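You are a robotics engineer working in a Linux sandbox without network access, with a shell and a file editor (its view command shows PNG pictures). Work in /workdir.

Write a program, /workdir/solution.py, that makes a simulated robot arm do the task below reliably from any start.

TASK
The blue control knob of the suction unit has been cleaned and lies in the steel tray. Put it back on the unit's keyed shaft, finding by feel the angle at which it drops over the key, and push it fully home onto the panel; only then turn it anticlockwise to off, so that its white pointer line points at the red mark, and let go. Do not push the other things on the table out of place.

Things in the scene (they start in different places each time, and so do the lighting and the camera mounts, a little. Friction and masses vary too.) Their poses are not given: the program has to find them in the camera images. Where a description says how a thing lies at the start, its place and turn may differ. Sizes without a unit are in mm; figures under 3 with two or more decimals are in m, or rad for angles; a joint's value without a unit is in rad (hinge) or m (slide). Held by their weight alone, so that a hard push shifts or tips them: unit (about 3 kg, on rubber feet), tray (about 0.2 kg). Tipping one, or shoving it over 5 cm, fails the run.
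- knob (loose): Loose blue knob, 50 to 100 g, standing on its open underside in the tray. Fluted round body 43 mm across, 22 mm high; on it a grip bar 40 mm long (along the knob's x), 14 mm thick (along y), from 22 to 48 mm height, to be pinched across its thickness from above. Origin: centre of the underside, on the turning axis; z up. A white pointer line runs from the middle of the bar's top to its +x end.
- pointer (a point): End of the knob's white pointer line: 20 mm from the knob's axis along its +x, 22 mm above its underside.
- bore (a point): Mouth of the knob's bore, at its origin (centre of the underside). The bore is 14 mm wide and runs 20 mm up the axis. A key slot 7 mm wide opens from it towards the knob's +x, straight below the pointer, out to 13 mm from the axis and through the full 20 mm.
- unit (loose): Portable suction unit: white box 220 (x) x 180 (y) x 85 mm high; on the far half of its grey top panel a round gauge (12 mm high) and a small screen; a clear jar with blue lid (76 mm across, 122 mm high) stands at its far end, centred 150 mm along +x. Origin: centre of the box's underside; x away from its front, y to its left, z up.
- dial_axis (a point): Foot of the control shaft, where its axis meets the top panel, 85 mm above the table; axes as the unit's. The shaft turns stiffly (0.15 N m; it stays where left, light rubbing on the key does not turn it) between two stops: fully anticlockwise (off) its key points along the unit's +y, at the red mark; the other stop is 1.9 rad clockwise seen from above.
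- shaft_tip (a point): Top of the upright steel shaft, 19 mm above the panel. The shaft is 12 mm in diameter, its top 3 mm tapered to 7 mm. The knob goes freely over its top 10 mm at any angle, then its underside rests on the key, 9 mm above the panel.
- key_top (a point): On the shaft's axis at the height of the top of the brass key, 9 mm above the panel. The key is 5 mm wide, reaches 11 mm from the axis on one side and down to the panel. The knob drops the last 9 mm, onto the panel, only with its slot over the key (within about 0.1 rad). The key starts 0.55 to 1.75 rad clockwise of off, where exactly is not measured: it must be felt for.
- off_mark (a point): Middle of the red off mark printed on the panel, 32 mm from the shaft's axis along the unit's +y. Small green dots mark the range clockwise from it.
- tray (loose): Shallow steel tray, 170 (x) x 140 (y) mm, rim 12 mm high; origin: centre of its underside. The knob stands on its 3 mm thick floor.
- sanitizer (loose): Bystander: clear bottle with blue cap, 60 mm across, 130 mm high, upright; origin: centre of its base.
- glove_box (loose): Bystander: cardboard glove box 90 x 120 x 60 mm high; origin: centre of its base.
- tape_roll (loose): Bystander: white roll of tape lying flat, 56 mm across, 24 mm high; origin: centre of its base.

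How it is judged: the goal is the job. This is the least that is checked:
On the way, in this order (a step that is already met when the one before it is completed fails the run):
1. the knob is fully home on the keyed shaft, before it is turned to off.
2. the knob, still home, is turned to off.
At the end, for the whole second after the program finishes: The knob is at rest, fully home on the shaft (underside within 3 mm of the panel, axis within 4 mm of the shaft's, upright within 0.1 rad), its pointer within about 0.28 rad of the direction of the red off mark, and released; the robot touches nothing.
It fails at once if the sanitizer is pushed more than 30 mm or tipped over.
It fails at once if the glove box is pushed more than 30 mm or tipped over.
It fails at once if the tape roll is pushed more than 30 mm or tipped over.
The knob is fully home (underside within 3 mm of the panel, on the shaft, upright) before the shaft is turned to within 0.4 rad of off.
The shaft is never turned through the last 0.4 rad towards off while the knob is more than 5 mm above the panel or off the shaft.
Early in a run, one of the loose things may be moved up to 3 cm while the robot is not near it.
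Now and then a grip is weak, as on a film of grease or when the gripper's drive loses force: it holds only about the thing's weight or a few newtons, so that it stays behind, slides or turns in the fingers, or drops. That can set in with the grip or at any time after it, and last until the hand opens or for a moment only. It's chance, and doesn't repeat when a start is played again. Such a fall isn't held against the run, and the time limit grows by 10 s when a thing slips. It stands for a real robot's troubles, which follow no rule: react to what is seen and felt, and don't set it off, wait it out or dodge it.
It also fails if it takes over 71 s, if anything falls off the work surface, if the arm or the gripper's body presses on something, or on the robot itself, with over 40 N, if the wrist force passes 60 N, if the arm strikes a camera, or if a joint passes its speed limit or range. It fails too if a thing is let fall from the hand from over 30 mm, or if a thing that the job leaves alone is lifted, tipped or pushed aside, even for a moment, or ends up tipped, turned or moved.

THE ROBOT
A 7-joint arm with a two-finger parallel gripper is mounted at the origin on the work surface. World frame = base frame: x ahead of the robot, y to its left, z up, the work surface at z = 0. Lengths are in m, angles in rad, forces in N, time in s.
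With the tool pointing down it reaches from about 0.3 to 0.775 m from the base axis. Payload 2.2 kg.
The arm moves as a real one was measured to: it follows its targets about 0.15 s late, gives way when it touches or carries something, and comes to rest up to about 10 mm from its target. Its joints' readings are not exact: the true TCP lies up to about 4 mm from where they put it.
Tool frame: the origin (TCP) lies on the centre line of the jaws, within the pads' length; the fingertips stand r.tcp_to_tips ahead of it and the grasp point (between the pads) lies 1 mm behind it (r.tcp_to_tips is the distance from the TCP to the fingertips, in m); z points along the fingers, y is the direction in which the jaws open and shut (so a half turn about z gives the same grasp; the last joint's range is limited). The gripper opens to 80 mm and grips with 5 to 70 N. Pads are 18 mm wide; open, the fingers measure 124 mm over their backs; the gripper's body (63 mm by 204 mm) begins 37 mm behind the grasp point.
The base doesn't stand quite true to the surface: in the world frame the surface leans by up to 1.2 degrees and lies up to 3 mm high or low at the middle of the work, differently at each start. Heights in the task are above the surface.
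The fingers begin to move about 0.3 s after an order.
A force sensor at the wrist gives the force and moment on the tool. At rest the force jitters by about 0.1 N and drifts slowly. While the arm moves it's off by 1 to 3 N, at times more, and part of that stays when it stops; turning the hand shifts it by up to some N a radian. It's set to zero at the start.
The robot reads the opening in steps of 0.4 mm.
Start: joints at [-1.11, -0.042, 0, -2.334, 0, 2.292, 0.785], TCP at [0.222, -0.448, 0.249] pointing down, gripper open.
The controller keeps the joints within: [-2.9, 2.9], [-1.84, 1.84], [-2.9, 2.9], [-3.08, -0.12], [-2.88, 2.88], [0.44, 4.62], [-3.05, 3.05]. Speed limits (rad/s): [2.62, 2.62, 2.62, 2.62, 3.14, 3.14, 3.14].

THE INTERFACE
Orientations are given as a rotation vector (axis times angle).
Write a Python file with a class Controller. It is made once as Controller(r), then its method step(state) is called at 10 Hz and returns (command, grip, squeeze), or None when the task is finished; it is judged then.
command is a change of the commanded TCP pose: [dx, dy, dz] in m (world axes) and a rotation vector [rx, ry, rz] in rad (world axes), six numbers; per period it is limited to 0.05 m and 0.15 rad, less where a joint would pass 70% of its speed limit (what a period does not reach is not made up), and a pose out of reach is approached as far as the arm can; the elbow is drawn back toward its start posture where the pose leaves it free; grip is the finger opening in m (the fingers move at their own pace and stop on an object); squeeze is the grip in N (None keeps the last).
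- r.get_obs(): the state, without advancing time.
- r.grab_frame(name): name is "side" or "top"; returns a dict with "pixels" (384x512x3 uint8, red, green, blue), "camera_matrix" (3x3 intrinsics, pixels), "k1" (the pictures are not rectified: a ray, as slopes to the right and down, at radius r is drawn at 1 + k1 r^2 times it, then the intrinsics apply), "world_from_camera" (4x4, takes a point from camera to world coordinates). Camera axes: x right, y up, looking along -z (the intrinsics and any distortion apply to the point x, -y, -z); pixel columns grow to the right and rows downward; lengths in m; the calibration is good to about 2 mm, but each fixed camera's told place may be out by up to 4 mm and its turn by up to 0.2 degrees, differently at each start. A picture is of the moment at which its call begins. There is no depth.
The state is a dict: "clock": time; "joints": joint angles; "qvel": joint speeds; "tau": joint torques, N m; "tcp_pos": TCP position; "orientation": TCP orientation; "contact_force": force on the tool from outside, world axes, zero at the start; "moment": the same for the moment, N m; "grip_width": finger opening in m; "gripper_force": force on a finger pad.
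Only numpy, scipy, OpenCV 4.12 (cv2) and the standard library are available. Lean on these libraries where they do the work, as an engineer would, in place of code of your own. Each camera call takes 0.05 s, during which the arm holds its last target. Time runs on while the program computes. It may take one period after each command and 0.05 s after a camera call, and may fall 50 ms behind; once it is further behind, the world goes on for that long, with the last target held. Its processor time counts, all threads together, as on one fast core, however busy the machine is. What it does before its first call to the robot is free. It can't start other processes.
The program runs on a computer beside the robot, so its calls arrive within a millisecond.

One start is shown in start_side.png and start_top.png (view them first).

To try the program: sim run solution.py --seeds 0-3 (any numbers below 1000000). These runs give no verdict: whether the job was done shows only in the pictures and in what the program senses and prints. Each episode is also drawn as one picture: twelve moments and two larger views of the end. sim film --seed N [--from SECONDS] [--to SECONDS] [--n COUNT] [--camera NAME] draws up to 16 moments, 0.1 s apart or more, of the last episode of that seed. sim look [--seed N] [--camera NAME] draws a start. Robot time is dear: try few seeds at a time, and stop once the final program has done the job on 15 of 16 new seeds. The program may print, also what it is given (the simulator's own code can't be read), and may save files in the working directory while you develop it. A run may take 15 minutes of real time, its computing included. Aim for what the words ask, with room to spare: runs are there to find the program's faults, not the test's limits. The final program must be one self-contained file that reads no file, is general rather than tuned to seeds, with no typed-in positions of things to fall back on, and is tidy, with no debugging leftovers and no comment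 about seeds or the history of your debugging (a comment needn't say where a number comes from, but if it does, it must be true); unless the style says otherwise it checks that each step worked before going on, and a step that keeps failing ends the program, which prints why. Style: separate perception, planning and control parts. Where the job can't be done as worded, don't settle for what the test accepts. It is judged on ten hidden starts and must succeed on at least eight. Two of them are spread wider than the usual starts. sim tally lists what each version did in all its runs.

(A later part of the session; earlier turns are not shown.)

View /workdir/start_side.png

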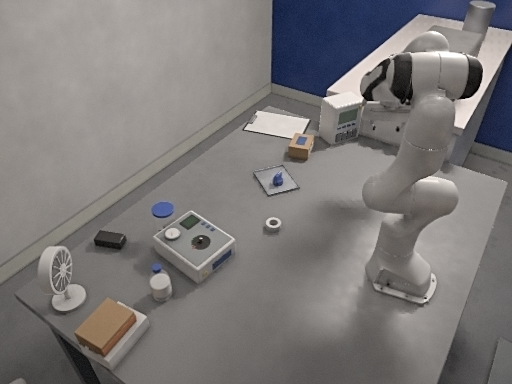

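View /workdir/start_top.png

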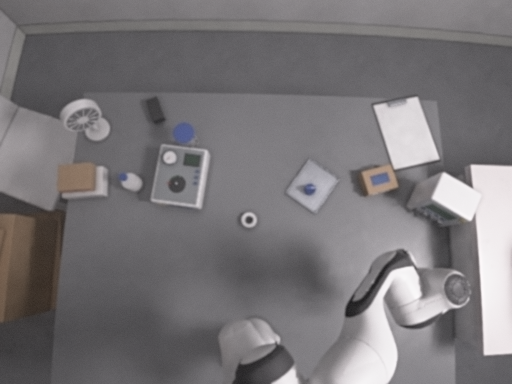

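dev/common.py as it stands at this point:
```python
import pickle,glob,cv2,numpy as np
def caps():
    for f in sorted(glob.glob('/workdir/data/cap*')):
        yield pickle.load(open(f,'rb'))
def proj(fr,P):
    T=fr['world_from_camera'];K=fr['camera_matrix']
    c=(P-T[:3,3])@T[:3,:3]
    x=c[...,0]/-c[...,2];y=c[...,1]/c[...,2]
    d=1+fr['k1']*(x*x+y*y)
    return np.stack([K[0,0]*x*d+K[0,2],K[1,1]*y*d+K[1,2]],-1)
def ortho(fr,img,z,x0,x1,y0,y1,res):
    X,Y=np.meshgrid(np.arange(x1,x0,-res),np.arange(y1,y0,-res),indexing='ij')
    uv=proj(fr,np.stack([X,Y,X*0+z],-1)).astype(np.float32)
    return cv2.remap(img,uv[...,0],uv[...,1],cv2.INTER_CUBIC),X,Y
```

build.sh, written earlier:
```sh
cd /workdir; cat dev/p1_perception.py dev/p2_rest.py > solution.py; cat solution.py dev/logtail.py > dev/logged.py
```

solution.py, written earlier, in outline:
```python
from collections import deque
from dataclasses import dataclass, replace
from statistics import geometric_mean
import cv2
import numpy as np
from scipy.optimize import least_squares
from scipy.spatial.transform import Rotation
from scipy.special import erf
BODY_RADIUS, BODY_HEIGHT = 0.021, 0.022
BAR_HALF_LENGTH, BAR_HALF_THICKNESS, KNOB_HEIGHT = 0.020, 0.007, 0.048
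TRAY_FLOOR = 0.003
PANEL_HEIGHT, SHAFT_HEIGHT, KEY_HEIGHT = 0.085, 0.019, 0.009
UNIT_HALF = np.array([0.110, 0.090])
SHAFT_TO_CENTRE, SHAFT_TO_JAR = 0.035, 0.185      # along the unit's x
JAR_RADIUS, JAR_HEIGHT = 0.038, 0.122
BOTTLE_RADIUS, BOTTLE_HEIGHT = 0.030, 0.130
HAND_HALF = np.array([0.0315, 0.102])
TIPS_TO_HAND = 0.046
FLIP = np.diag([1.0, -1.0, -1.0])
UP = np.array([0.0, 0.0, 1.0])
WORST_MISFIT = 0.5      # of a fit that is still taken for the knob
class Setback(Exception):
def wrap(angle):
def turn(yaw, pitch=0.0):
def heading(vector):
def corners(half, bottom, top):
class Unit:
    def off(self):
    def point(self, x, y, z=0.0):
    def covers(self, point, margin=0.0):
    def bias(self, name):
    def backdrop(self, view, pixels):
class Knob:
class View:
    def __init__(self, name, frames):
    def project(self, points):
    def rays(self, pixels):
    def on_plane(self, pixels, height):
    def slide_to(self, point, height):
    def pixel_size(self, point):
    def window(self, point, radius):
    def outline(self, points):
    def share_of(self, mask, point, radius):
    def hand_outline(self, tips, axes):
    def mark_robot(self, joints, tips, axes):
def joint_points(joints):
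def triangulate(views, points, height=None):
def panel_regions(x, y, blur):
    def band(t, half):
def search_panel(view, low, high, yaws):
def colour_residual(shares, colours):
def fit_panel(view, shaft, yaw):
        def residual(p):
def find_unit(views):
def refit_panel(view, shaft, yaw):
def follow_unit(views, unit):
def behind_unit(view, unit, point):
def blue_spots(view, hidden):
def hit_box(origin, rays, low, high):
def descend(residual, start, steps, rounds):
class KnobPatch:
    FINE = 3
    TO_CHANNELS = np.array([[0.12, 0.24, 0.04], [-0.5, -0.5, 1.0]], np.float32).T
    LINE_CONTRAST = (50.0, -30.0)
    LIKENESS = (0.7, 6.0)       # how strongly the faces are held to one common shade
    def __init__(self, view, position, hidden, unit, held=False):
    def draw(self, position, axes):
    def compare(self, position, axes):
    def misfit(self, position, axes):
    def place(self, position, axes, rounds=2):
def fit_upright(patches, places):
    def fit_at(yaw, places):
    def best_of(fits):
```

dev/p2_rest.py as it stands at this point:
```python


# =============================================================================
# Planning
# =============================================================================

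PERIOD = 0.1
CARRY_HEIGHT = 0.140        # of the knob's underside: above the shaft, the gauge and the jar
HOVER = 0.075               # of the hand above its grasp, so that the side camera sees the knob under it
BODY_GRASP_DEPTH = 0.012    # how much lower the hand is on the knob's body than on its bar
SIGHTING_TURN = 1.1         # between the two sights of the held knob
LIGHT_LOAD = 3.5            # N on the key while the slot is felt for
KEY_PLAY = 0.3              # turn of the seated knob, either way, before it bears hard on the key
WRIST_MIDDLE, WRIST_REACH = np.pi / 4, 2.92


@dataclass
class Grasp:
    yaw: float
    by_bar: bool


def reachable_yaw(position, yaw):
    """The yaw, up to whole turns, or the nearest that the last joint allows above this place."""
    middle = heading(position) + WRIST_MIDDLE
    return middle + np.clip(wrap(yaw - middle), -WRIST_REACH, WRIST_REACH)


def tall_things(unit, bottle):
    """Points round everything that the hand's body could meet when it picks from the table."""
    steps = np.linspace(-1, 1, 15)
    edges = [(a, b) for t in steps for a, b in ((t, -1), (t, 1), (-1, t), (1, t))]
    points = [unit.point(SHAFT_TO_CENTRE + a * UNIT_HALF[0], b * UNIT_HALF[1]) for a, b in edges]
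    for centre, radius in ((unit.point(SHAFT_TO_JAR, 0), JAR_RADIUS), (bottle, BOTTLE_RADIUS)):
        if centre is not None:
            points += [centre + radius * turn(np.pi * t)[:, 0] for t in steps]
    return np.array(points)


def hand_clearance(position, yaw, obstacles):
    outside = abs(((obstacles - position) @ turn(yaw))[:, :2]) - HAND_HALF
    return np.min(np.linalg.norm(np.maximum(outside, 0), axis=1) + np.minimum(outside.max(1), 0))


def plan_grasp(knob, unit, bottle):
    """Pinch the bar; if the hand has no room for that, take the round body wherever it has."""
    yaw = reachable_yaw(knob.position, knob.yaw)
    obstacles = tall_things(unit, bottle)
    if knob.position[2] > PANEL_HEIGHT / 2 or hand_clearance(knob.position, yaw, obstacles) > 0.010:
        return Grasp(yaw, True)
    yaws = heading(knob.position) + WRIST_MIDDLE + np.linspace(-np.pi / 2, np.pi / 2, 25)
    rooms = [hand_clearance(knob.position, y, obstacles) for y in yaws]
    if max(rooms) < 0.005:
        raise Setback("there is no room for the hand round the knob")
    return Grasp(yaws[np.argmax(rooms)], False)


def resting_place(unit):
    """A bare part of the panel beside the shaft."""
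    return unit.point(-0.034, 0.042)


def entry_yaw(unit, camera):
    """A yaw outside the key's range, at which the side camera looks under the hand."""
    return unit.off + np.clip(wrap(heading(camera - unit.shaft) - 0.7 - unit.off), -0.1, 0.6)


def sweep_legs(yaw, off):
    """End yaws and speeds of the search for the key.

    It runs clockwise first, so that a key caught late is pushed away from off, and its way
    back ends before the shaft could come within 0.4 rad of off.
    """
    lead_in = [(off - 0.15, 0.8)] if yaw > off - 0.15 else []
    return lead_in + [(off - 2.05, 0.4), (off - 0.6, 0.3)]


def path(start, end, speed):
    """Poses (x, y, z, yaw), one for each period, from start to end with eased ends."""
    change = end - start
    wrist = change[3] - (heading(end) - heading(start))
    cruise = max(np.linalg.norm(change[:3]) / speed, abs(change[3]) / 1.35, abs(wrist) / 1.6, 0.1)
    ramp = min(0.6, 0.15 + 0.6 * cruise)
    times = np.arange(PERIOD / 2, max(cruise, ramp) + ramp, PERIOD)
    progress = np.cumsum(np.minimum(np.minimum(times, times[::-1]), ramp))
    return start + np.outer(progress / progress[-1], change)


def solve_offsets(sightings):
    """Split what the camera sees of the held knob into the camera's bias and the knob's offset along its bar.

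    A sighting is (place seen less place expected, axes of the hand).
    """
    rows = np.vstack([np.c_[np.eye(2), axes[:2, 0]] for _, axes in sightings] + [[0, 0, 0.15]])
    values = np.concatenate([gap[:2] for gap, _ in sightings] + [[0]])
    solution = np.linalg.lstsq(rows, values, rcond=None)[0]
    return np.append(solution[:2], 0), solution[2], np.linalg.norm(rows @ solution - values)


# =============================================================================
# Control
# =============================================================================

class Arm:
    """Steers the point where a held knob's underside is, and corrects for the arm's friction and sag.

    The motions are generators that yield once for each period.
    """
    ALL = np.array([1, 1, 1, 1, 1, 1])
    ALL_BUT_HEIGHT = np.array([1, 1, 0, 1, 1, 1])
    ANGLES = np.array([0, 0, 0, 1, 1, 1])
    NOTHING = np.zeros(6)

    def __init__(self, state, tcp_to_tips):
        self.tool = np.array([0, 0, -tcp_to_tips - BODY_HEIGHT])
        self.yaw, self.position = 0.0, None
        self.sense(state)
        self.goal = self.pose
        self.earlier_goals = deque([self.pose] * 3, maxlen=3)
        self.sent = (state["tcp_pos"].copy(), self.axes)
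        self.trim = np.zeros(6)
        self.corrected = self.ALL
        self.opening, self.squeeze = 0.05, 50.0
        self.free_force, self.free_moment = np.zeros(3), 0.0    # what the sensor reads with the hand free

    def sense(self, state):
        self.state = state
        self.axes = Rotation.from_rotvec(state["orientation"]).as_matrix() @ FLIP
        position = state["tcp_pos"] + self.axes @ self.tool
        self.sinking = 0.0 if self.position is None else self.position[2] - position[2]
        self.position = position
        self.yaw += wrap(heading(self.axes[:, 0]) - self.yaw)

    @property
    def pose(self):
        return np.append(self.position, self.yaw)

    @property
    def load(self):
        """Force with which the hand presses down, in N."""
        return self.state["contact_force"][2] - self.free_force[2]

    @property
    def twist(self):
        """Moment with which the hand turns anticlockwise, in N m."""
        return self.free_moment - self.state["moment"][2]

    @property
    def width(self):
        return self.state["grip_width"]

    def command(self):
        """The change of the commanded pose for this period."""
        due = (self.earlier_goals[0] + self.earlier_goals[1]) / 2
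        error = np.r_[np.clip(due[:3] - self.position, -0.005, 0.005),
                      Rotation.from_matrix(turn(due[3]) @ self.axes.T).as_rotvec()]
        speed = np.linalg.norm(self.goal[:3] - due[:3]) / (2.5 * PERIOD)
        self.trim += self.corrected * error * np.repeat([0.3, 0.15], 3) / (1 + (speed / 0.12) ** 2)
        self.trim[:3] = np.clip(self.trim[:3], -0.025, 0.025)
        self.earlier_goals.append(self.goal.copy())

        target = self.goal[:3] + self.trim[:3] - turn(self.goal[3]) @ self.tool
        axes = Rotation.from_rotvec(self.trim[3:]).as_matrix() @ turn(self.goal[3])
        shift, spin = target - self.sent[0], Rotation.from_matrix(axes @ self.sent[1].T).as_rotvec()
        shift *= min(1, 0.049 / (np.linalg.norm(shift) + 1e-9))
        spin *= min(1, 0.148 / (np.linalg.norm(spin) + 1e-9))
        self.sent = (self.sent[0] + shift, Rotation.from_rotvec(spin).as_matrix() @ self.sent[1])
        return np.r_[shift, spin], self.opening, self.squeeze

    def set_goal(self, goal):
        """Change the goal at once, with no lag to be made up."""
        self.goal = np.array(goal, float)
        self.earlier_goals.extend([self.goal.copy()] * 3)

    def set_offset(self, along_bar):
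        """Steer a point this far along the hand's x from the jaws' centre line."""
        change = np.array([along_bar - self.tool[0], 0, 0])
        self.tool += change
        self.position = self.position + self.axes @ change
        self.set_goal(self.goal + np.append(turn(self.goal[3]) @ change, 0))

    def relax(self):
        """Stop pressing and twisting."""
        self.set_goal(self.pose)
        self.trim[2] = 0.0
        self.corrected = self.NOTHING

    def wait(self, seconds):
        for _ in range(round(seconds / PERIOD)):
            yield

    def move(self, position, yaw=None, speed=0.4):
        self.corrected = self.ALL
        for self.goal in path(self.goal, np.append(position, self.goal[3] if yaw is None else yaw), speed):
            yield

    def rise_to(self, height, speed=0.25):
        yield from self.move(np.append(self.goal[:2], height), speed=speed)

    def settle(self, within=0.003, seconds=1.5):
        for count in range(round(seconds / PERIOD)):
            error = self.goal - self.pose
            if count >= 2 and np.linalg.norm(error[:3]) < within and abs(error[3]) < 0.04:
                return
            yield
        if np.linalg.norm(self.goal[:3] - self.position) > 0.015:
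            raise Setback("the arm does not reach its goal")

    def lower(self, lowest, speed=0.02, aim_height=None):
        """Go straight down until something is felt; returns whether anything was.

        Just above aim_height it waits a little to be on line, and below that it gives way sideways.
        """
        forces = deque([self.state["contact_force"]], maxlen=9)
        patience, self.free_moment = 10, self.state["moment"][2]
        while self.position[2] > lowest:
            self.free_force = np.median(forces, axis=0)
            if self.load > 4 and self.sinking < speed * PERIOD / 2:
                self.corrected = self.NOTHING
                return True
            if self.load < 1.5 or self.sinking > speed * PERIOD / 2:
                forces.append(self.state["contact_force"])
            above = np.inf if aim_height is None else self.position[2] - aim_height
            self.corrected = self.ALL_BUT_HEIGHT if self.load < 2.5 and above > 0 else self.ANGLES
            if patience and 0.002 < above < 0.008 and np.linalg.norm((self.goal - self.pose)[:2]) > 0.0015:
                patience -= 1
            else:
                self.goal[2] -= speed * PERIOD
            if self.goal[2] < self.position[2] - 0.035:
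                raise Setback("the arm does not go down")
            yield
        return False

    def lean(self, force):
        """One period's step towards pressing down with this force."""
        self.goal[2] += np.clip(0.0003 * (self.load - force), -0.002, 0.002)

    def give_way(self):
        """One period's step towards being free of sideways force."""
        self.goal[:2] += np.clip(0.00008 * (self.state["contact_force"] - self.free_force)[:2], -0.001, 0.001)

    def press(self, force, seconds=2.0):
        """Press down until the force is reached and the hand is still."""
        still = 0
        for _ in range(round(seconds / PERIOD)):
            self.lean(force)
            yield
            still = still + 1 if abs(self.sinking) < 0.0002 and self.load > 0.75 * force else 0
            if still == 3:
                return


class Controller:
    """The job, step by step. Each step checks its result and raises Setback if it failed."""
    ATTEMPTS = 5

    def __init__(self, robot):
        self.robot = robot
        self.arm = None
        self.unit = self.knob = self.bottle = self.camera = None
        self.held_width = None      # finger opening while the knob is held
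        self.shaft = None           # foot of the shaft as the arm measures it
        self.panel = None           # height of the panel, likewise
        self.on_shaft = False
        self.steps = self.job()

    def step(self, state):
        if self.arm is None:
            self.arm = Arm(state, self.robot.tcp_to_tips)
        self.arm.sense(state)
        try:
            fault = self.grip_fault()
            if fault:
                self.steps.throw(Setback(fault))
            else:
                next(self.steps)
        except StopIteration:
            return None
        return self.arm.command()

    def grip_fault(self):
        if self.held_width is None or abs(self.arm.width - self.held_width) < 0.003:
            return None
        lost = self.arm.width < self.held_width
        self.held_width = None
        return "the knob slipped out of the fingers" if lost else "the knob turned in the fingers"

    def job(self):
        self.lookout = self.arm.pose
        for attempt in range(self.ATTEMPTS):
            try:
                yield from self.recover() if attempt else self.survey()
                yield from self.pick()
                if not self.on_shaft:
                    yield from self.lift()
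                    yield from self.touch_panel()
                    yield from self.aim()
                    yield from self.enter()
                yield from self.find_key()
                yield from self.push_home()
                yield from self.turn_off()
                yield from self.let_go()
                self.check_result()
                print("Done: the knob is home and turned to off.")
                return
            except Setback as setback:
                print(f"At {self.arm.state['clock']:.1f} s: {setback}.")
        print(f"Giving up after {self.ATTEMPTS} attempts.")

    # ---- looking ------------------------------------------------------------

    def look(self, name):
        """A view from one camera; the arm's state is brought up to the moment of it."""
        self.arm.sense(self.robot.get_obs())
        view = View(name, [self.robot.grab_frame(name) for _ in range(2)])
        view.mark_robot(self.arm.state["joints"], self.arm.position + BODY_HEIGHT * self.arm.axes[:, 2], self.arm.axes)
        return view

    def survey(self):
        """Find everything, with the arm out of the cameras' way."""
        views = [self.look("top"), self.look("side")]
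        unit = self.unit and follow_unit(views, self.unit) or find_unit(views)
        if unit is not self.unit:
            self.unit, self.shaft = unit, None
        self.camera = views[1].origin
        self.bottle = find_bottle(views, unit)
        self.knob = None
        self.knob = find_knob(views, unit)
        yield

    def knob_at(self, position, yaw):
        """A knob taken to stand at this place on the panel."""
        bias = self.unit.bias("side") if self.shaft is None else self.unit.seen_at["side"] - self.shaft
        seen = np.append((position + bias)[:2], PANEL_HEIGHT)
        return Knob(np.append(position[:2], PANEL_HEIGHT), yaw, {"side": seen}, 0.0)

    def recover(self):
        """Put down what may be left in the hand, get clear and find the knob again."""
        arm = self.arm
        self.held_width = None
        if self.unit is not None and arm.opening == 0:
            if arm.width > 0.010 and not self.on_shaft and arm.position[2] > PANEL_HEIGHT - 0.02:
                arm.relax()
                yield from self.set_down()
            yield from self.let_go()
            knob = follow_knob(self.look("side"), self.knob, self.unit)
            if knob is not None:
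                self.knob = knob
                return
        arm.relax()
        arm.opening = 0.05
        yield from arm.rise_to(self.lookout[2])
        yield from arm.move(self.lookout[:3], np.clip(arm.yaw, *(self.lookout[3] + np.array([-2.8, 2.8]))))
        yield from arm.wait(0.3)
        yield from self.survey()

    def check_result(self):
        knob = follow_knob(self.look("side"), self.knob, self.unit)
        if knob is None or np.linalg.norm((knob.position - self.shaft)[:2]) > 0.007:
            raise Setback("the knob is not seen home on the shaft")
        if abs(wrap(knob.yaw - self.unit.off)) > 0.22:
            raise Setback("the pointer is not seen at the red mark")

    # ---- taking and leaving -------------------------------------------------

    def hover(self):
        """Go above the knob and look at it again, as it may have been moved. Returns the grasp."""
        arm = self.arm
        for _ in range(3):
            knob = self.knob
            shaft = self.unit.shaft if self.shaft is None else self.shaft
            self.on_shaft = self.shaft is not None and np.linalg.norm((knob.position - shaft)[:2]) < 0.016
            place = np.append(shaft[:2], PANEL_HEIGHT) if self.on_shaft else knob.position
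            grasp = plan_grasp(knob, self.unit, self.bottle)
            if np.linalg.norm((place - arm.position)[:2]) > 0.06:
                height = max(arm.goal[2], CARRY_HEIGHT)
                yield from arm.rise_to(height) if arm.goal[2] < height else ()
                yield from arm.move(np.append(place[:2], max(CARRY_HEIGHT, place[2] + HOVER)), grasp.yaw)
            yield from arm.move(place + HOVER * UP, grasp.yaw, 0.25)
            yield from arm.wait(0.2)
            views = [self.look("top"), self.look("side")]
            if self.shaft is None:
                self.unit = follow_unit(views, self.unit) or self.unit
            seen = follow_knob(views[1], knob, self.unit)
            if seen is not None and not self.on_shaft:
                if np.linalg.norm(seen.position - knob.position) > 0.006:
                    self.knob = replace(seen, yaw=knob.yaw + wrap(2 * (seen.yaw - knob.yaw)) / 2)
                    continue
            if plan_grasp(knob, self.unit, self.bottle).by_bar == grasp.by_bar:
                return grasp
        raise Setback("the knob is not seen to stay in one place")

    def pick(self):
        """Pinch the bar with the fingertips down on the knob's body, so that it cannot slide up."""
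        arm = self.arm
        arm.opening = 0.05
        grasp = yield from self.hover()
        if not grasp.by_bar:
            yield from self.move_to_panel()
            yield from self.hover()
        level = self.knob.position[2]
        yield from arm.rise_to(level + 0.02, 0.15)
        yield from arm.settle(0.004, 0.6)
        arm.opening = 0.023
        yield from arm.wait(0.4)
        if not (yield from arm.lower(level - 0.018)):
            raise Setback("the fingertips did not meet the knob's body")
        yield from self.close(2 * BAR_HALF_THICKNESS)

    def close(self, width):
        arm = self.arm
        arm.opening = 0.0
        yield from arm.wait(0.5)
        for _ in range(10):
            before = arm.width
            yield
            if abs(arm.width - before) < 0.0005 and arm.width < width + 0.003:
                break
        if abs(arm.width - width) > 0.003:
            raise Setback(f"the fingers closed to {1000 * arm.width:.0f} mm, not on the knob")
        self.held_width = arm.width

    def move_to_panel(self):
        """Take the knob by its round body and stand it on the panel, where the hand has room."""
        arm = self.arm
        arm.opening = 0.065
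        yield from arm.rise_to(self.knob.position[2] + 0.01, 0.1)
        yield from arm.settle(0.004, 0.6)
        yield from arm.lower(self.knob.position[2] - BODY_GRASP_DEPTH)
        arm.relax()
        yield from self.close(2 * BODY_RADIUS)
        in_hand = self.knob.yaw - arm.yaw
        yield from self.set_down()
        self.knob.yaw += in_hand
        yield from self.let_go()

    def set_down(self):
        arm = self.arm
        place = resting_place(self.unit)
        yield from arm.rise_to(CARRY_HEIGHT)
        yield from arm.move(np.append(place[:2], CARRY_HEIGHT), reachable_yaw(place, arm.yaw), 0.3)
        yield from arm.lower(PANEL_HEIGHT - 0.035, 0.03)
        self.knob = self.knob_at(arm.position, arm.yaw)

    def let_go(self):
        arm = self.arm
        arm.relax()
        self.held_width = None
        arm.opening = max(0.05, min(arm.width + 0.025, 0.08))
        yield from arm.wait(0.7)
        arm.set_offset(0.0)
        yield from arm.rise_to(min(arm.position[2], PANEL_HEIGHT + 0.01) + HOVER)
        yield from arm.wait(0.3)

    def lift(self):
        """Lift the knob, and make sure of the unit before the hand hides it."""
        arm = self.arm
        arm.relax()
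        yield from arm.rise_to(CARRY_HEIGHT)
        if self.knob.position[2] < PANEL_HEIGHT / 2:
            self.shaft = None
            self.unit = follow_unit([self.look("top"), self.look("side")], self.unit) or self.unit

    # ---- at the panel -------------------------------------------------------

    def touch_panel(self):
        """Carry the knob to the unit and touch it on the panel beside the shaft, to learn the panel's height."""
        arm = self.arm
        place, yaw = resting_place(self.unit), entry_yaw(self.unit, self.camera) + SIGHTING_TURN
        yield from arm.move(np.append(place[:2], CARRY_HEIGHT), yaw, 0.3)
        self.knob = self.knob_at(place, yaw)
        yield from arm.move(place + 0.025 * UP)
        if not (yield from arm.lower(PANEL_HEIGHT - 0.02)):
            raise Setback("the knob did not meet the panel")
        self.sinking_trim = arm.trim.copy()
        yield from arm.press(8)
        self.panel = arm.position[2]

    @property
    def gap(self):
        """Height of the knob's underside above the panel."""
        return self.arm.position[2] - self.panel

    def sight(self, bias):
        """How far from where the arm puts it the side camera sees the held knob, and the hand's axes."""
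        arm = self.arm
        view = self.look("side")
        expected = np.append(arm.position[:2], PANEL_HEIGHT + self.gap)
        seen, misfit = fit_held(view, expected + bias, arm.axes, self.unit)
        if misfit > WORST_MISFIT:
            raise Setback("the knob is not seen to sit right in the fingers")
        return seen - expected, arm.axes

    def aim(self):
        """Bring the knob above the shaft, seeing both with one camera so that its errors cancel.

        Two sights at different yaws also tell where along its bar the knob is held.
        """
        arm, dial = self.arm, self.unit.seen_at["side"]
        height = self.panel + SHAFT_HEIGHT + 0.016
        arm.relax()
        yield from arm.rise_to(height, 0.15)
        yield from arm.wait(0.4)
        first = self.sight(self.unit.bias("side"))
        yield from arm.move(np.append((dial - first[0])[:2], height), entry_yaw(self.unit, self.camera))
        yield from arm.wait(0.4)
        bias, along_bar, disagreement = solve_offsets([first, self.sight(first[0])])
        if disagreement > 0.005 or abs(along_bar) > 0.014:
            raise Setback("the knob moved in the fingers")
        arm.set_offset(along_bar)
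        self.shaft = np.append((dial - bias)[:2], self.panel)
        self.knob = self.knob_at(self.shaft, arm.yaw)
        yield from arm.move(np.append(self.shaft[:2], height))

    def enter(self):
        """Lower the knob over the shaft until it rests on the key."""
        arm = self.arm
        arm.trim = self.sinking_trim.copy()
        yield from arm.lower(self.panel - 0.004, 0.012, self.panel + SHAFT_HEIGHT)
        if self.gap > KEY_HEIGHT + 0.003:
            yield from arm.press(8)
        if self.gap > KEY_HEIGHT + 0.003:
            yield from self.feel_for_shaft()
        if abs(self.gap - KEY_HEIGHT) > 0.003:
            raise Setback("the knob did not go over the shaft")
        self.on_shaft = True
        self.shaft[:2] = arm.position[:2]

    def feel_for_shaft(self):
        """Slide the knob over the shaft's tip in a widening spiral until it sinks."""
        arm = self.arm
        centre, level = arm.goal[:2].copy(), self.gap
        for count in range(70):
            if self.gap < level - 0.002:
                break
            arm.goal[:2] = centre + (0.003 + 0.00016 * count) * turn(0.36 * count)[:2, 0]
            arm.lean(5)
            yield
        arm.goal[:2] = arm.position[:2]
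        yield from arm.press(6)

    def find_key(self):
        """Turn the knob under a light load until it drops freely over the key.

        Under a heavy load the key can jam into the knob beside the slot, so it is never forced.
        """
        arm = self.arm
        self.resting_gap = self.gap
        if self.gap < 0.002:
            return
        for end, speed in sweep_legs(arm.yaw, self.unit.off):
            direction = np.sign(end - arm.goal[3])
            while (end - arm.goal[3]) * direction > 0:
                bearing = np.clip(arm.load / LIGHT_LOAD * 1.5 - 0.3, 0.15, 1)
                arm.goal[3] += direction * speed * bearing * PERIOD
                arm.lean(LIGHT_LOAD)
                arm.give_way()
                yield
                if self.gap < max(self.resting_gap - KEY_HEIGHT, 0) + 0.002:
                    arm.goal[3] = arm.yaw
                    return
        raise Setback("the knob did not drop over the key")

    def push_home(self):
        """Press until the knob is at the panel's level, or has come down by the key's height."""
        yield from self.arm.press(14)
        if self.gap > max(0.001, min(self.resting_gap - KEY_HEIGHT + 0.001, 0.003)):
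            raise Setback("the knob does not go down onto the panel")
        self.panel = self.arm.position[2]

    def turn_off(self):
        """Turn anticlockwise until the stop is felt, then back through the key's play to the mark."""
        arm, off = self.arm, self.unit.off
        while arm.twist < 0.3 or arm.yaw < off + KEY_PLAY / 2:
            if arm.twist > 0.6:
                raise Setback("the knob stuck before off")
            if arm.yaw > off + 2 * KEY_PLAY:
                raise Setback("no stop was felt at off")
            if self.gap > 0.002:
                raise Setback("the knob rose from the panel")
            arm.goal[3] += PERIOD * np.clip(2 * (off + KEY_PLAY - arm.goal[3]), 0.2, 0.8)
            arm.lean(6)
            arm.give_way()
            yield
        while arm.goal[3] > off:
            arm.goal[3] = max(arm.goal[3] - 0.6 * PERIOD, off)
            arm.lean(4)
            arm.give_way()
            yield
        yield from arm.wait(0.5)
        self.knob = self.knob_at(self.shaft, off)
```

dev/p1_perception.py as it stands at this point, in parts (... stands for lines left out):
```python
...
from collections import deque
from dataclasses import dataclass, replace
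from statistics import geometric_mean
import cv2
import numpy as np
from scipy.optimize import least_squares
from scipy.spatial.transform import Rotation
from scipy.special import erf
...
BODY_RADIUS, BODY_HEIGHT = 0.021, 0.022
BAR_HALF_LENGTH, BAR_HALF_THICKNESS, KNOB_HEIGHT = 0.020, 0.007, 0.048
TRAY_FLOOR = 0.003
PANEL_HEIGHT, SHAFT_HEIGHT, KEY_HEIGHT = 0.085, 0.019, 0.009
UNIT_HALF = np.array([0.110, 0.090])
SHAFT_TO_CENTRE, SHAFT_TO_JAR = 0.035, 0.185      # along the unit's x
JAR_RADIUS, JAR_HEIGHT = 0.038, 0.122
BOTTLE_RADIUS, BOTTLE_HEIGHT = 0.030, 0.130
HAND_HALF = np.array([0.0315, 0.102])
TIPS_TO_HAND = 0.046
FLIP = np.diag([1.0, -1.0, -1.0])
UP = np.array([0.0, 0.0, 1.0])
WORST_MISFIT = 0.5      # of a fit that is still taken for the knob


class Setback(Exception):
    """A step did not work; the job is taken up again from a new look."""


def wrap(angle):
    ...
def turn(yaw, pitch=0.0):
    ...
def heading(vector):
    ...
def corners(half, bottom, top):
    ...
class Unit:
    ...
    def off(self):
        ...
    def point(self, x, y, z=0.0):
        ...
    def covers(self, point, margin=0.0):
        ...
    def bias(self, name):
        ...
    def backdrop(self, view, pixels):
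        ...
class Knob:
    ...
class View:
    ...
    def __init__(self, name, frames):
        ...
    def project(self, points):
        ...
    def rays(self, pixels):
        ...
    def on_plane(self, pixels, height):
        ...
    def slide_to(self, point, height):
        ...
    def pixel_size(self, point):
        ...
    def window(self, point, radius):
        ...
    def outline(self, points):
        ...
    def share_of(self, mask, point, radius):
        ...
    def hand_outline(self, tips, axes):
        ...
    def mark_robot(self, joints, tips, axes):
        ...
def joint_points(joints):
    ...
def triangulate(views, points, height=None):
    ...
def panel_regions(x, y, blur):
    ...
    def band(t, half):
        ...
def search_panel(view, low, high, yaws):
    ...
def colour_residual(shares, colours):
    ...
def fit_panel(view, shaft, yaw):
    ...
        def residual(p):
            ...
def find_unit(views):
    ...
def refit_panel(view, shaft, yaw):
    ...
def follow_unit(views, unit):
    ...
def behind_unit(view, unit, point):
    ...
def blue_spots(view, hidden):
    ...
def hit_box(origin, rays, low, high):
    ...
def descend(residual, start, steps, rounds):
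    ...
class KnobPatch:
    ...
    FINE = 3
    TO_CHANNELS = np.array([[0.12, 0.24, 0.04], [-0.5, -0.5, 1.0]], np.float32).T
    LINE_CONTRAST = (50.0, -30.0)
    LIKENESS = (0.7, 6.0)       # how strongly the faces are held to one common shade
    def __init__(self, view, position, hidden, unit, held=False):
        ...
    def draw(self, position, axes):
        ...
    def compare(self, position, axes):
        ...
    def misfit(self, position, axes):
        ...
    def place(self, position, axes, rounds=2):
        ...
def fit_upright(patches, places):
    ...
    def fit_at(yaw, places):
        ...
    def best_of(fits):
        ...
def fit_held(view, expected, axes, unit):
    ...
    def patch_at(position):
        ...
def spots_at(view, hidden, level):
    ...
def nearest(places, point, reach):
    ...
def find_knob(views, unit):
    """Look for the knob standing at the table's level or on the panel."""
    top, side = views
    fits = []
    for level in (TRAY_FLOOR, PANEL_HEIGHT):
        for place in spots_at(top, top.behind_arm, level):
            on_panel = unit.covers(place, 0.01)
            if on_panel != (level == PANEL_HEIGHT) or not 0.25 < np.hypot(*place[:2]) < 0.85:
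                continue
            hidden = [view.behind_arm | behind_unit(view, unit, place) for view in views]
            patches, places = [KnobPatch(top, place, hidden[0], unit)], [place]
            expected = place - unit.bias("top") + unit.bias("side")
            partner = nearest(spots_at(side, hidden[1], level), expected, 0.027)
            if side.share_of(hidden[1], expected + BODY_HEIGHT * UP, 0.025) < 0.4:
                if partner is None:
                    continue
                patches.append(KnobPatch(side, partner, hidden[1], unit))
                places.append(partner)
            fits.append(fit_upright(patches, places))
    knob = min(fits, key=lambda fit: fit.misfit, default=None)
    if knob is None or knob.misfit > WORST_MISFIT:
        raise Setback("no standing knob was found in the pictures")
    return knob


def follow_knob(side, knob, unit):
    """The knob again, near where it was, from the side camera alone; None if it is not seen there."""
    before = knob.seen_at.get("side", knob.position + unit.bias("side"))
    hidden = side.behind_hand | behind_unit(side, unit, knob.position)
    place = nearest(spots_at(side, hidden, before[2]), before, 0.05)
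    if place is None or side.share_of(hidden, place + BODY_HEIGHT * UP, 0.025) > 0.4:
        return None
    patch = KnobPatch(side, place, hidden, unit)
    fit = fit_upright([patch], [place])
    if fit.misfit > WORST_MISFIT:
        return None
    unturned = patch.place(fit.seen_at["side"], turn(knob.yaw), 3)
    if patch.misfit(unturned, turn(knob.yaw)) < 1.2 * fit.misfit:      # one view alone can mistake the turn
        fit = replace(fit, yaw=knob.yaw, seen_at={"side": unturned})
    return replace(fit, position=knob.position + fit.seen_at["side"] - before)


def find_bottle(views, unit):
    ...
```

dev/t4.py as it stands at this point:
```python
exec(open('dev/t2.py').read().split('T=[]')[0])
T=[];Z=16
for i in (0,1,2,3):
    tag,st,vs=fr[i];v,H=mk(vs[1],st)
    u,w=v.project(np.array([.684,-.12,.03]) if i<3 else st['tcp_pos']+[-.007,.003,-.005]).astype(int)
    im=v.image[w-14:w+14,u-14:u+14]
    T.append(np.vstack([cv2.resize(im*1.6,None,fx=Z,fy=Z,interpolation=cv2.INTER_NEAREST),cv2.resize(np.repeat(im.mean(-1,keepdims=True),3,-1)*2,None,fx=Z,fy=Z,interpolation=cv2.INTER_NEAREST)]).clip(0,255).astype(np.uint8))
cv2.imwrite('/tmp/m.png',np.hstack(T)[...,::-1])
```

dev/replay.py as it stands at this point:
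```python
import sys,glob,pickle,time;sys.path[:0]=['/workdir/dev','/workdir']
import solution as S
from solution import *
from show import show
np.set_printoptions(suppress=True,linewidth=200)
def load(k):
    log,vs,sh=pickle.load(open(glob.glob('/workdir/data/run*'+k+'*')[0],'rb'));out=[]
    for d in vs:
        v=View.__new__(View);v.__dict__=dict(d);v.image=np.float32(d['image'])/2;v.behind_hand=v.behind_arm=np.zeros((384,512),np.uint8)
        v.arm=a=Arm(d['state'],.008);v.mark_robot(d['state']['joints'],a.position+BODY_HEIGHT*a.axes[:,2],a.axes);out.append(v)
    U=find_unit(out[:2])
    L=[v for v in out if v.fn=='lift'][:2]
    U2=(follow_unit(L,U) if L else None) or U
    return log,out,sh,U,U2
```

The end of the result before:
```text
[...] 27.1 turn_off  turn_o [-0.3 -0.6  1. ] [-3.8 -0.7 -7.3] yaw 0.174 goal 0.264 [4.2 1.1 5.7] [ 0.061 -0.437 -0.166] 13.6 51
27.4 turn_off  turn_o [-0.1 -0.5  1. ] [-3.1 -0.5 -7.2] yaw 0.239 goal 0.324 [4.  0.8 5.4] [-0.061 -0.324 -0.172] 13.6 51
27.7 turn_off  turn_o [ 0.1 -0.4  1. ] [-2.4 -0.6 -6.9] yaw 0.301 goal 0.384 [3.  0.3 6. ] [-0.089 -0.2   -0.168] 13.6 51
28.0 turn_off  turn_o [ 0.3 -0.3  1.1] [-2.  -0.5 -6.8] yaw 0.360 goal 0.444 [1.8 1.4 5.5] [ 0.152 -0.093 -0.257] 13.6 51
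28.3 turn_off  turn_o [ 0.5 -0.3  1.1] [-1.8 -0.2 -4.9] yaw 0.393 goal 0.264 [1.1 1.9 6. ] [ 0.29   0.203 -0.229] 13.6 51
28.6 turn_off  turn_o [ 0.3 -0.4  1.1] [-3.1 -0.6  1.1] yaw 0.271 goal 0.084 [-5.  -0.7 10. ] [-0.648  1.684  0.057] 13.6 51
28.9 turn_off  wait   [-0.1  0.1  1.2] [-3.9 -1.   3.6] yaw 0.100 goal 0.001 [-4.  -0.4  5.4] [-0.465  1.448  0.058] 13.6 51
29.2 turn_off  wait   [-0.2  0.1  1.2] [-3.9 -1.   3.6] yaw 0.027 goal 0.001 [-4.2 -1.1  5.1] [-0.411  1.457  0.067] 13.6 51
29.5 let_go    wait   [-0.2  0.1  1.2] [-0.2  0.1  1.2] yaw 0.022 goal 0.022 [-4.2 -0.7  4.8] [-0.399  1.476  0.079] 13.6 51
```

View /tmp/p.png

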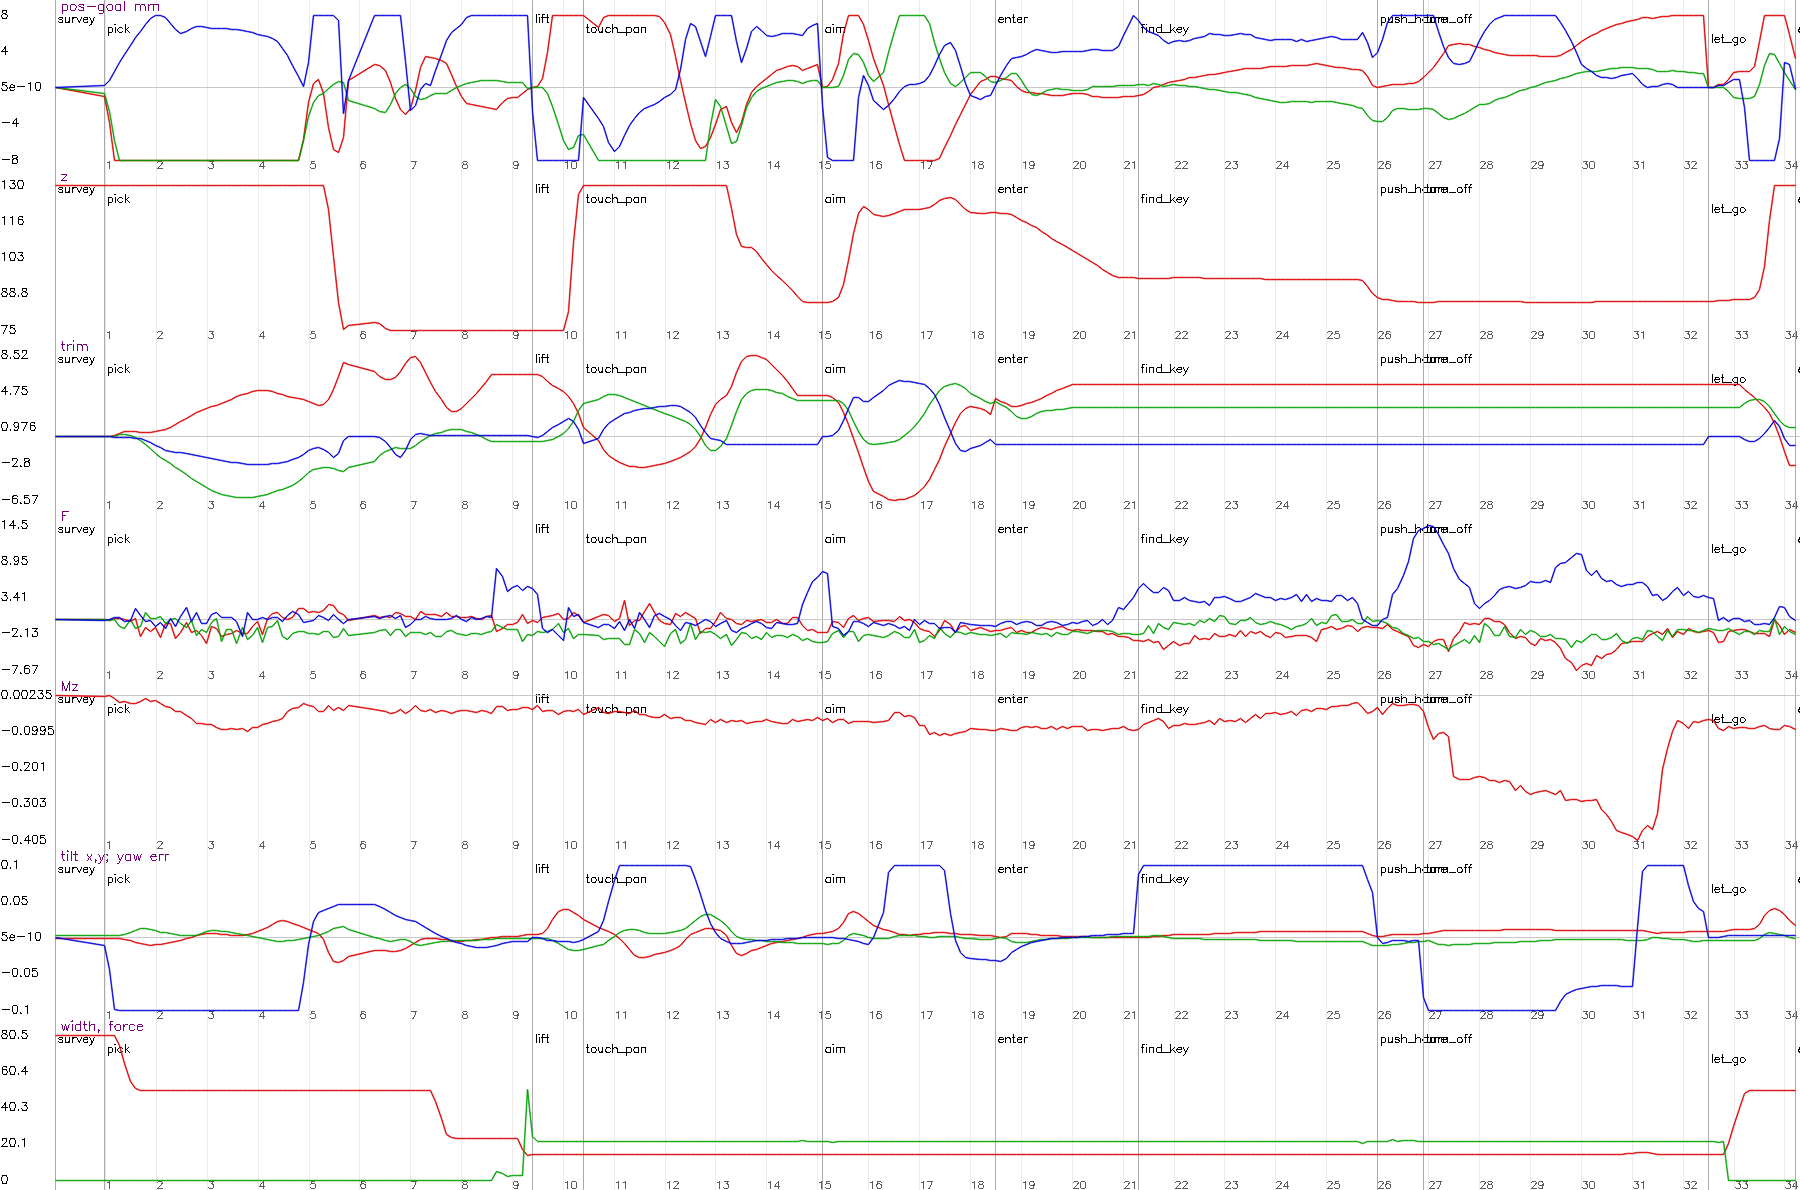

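```bash
cd /workdir; python3 - <<'E'
s=open('dev/p2_rest.py').read()
i=s.index("    def find_key(self):");j=s.index("    def push_home(self):")
s=s[:i]+'''    def find_key(self):
        """Turn the knob under a light load until it drops freely over the key.

        Under a heavy load the key can jam into the knob beside the slot, so it is never forced.
        """
        arm = self.arm
        self.resting_gap = max(self.gap, KEY_HEIGHT)
        dropped = self.resting_gap - KEY_HEIGHT + 0.002
        yield from arm.press(LIGHT_LOAD, 0.6)
        rubbing = arm.twist
        for end, speed in sweep_legs(arm.yaw, self.unit.off):
            direction = np.sign(end - arm.goal[3])
            while (end - arm.goal[3]) * direction > 0:
                if self.gap < dropped:
                    arm.goal[3] = arm.yaw
                    return
                if self.gap > self.resting_gap - 0.001:
                    rubbing += 0.2 * (arm.twist - rubbing)
                elif (arm.twist - rubbing) * direction > 0.1:
                    yield from self.hop(0.15 * direction)
                bearing = np.clip(1.5 * arm.load / LIGHT_LOAD - 0.3, 0.15, 1)
                arm.goal[3] += direction * speed * bearing * PERIOD
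                arm.lean(LIGHT_LOAD)
                arm.give_way()
                yield
        raise Setback("the knob did not drop over the key")

    def hop(self, step):
        """Free a knob that has caught on the key without dropping, and set it down a little further on."""
        arm = self.arm
        arm.goal[3] = arm.yaw - step / 2
        for _ in range(20):
            if self.gap > self.resting_gap:
                break
            arm.lean(-8)
            arm.give_way()
            yield
        arm.goal[2] -= 0.004
        arm.goal[3] += 1.5 * step
        yield from arm.wait(0.3)
        yield from arm.press(LIGHT_LOAD)

'''+s[j:]
s=s.replace("self.resting_gap - KEY_HEIGHT + 0.001, 0.003)):","self.resting_gap - KEY_HEIGHT + 0.0015, 0.003)):").replace("if self.gap > max(0.001, min(self.resting_gap - KEY_HEIGHT + 0.0015, 0.003)):","if self.gap > min(self.resting_gap - KEY_HEIGHT + 0.0015, 0.0035):")
s=s.replace('''    lead_in = [(off - 0.15, 0.8)] if yaw > off - 0.15 else []
    return lead_in + [(off - 2.05, 0.4), (off - 0.6, 0.3)]''','''    return [(off - 2.05, 0.4), (off - 0.6, 0.3)]''').replace("def sweep_legs(yaw, off)","def sweep_legs(off)").replace("sweep_legs(arm.yaw, self.unit.off)","sweep_legs(self.unit.off)")
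s=s.replace('''        if abs(self.gap - KEY_HEIGHT) > 0.003:
            raise Setback("the knob did not go over the shaft")''','''        if not 0.003 < self.gap < KEY_HEIGHT + 0.003:
            self.knob = None
            raise Setback("the knob did not go over the shaft")''')
i=s.index("    def lift(self):");j=s.index("    # ---- at the panel")
s=s[:i]+'''    def lift(self):
        """Lift the knob and bring it near the unit, which is watched until the arm is about to hide it."""
        arm = self.arm
        arm.relax()
        yield from arm.rise_to(CARRY_HEIGHT)
        if self.knob.position[2] < PANEL_HEIGHT / 2:
            self.watch_unit()
            yield from arm.move(standoff(arm.goal[:3], self.unit), entry_yaw(self.unit, self.camera) + SIGHTING_TURN, 0.3)
            self.watch_unit()

'''+s[j:]
s=s.replace('''    def knob_at(self''','''    def watch_unit(self, side=None):
        unit = follow_unit([self.look("top"), side or self.look("side")], self.unit) or self.unit
        if unit is not self.unit:
            self.unit, self.shaft = unit, None

    def knob_at(self''')
s=s.replace('''            views = [self.look("top"), self.look("side")]
            if self.shaft is None:
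                self.unit = follow_unit(views, self.unit) or self.unit
            seen = follow_knob(views[1], knob, self.unit)
''','''            side = self.look("side")
            if place[2] < PANEL_HEIGHT / 2:
                self.watch_unit(side)
            seen = follow_knob(side, knob, self.unit)
''')
s=s.replace('''def entry_yaw(''','''def standoff(start, unit):
    """The last point on the way to the unit from which the arm leaves it in the cameras' sight."""
    way = (unit.shaft - start) * [1, 1, 0]
    return start + way * max(0, 1 - 0.25 / np.linalg.norm(way))


def entry_yaw(''')
s=s.replace('''        self.held_width = None
        if self.unit is not None and arm.opening == 0:
''','''        self.held_width = None
        if arm.opening == 0:
            in_doubt = self.knob is None
''').replace('''            knob = follow_knob(self.look("side"), self.knob, self.unit)
            if knob is not None:''','''            knob = None if in_doubt else follow_knob(self.look("side"), self.knob, self.unit)
            if knob is not None:''')
s=s.replace("misfit > WORST_MISFIT","misfit > WORST_HELD_MISFIT")
open('dev/p2_rest.py','w').write(s)
s=open('dev/p1_perception.py').read()
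s=s.replace("WORST_MISFIT = 0.5      # of a fit that is still taken for the knob","WORST_MISFIT, WORST_HELD_MISFIT = 0.25, 0.55    # of fits that are still taken for the knob")
open('dev/p1_perception.py','w').write(s)
E
sh dev/build.sh; sed -i "s/v.fn=='lift'\]\[:2\]/v.fn in('lift','watch_unit')][-2:]/" dev/replay.py
cat > dev/t9.py <<'E'
import sys,time;sys.path[:0]=['dev','.']
from common import caps
from solution import *
np.set_printoptions(suppress=True,linewidth=200)
for i,(st,fr) in enumerate(caps()):
    V=[View(n,fr[n][:2]) for n in ('top','side')];a=Arm(st,.008)
    for v in V:v.mark_robot(st['joints'],a.position+.022*UP,a.axes)
    U=find_unit(V);v=V[1];o=[]
    for lev in (.003,.085):
      for p in spots_at(v,v.behind_arm|behind_unit(v,U,UP),lev):
        if U.covers(p,.05)==(lev>.05) and .3<p[0]<.9 and abs(p[1])<.6:
            o.append((lev,(p[:2]).round(2).tolist(),round(fit_upright([KnobPatch(v,p,v.behind_arm,U)],[p]).misfit,2)))
    print(o)
    if find_bottle(V,U) is None:
        print([[(v.on_plane(c,.122).round(2)[:2].tolist(),int(ar)) for c,ar in blue_spots(v,0)] for v in V])
        cv2.imwrite(f'/tmp/b{i}.png',np.hstack([(v.image*(1-.3*v.behind_arm[...,None]))[...,::-1].astype(np.uint8) for v in V]))
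cv2.imwrite('/tmp/m.png',np.vstack([cv2.imread(f'/tmp/b{i}.png') for i in(7,10)]))
E
python3 dev/t9.py
```

View /tmp/m.png

```text
[(0.003, [0.57, -0.48], 0.51), (0.003, [0.5, 0.34], 0.07), (0.003, [0.63, 0.43], 0.37)]
[(0.003, [0.64, -0.6], 0.38), (0.003, [0.68, -0.11], 0.07), (0.003, [0.57, 0.44], 0.44)]
[(0.003, [0.65, -0.59], 0.44), (0.003, [0.61, 0.17], 0.07), (0.003, [0.61, 0.45], 0.36)]
[(0.003, [0.62, 0.13], 0.1), (0.003, [0.61, 0.42], 0.5)]
[(0.003, [0.58, -0.48], 0.32), (0.003, [0.52, -0.07], 0.08), (0.003, [0.7, 0.41], 0.29)]
[(0.003, [0.64, -0.52], 0.52), (0.003, [0.55, -0.25], 0.13), (0.003, [0.7, 0.43], 0.41), (0.085, [0.43, 0.35], 1051289611.32)]
[(0.003, [0.66, -0.51], 0.4), (0.003, [0.62, -0.18], 0.09), (0.085, [0.44, 0.31], 622513779.11)]
[(0.003, [0.62, -0.22], 0.16), (0.003, [0.56, 0.44], 0.34)]
[[([0.67, 0.17], 383), ([0.62, -0.48], 38), ([0.6, -0.2], 83), ([0.53, 0.43], 93)], [([0.32, -2.93], 37), ([0.55, -0.12], 81), ([0.67, 0.17], 271), ([0.5, 0.48], 74)]]
[(0.003, [0.63, -0.51], 0.48), (0.003, [0.66, 0.21], 0.08), (0.003, [0.66, 0.4], 0.31)]
[(0.003, [0.63, 0.22], 0.13), (0.003, [0.61, 0.44], 0.56)]
[(0.003, [0.54, 0.31], 0.15), (0.003, [0.68, 0.48], 0.45)]
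[[([0.65, -0.22], 394), ([0.63, 0.47], 74), ([0.53, -0.49], 25), ([0.52, 0.28], 78)], [([0.65, -0.21], 173), ([0.48, 0.37], 116), ([0.6, 0.53], 106)]]
[(0.003, [0.51, -0.52], 0.45), (0.003, [0.51, -0.27], 0.09), (0.003, [0.68, 0.42], 0.33)]
[(0.003, [0.6, -0.48], 0.41), (0.003, [0.56, -0.11], 0.14), (0.003, [0.67, 0.4], 0.35), (0.085, [0.51, -0.03], 56458866.64)]
[(0.003, [0.66, 0.1], 0.05), (0.003, [0.53, 0.44], 0.47)]
```

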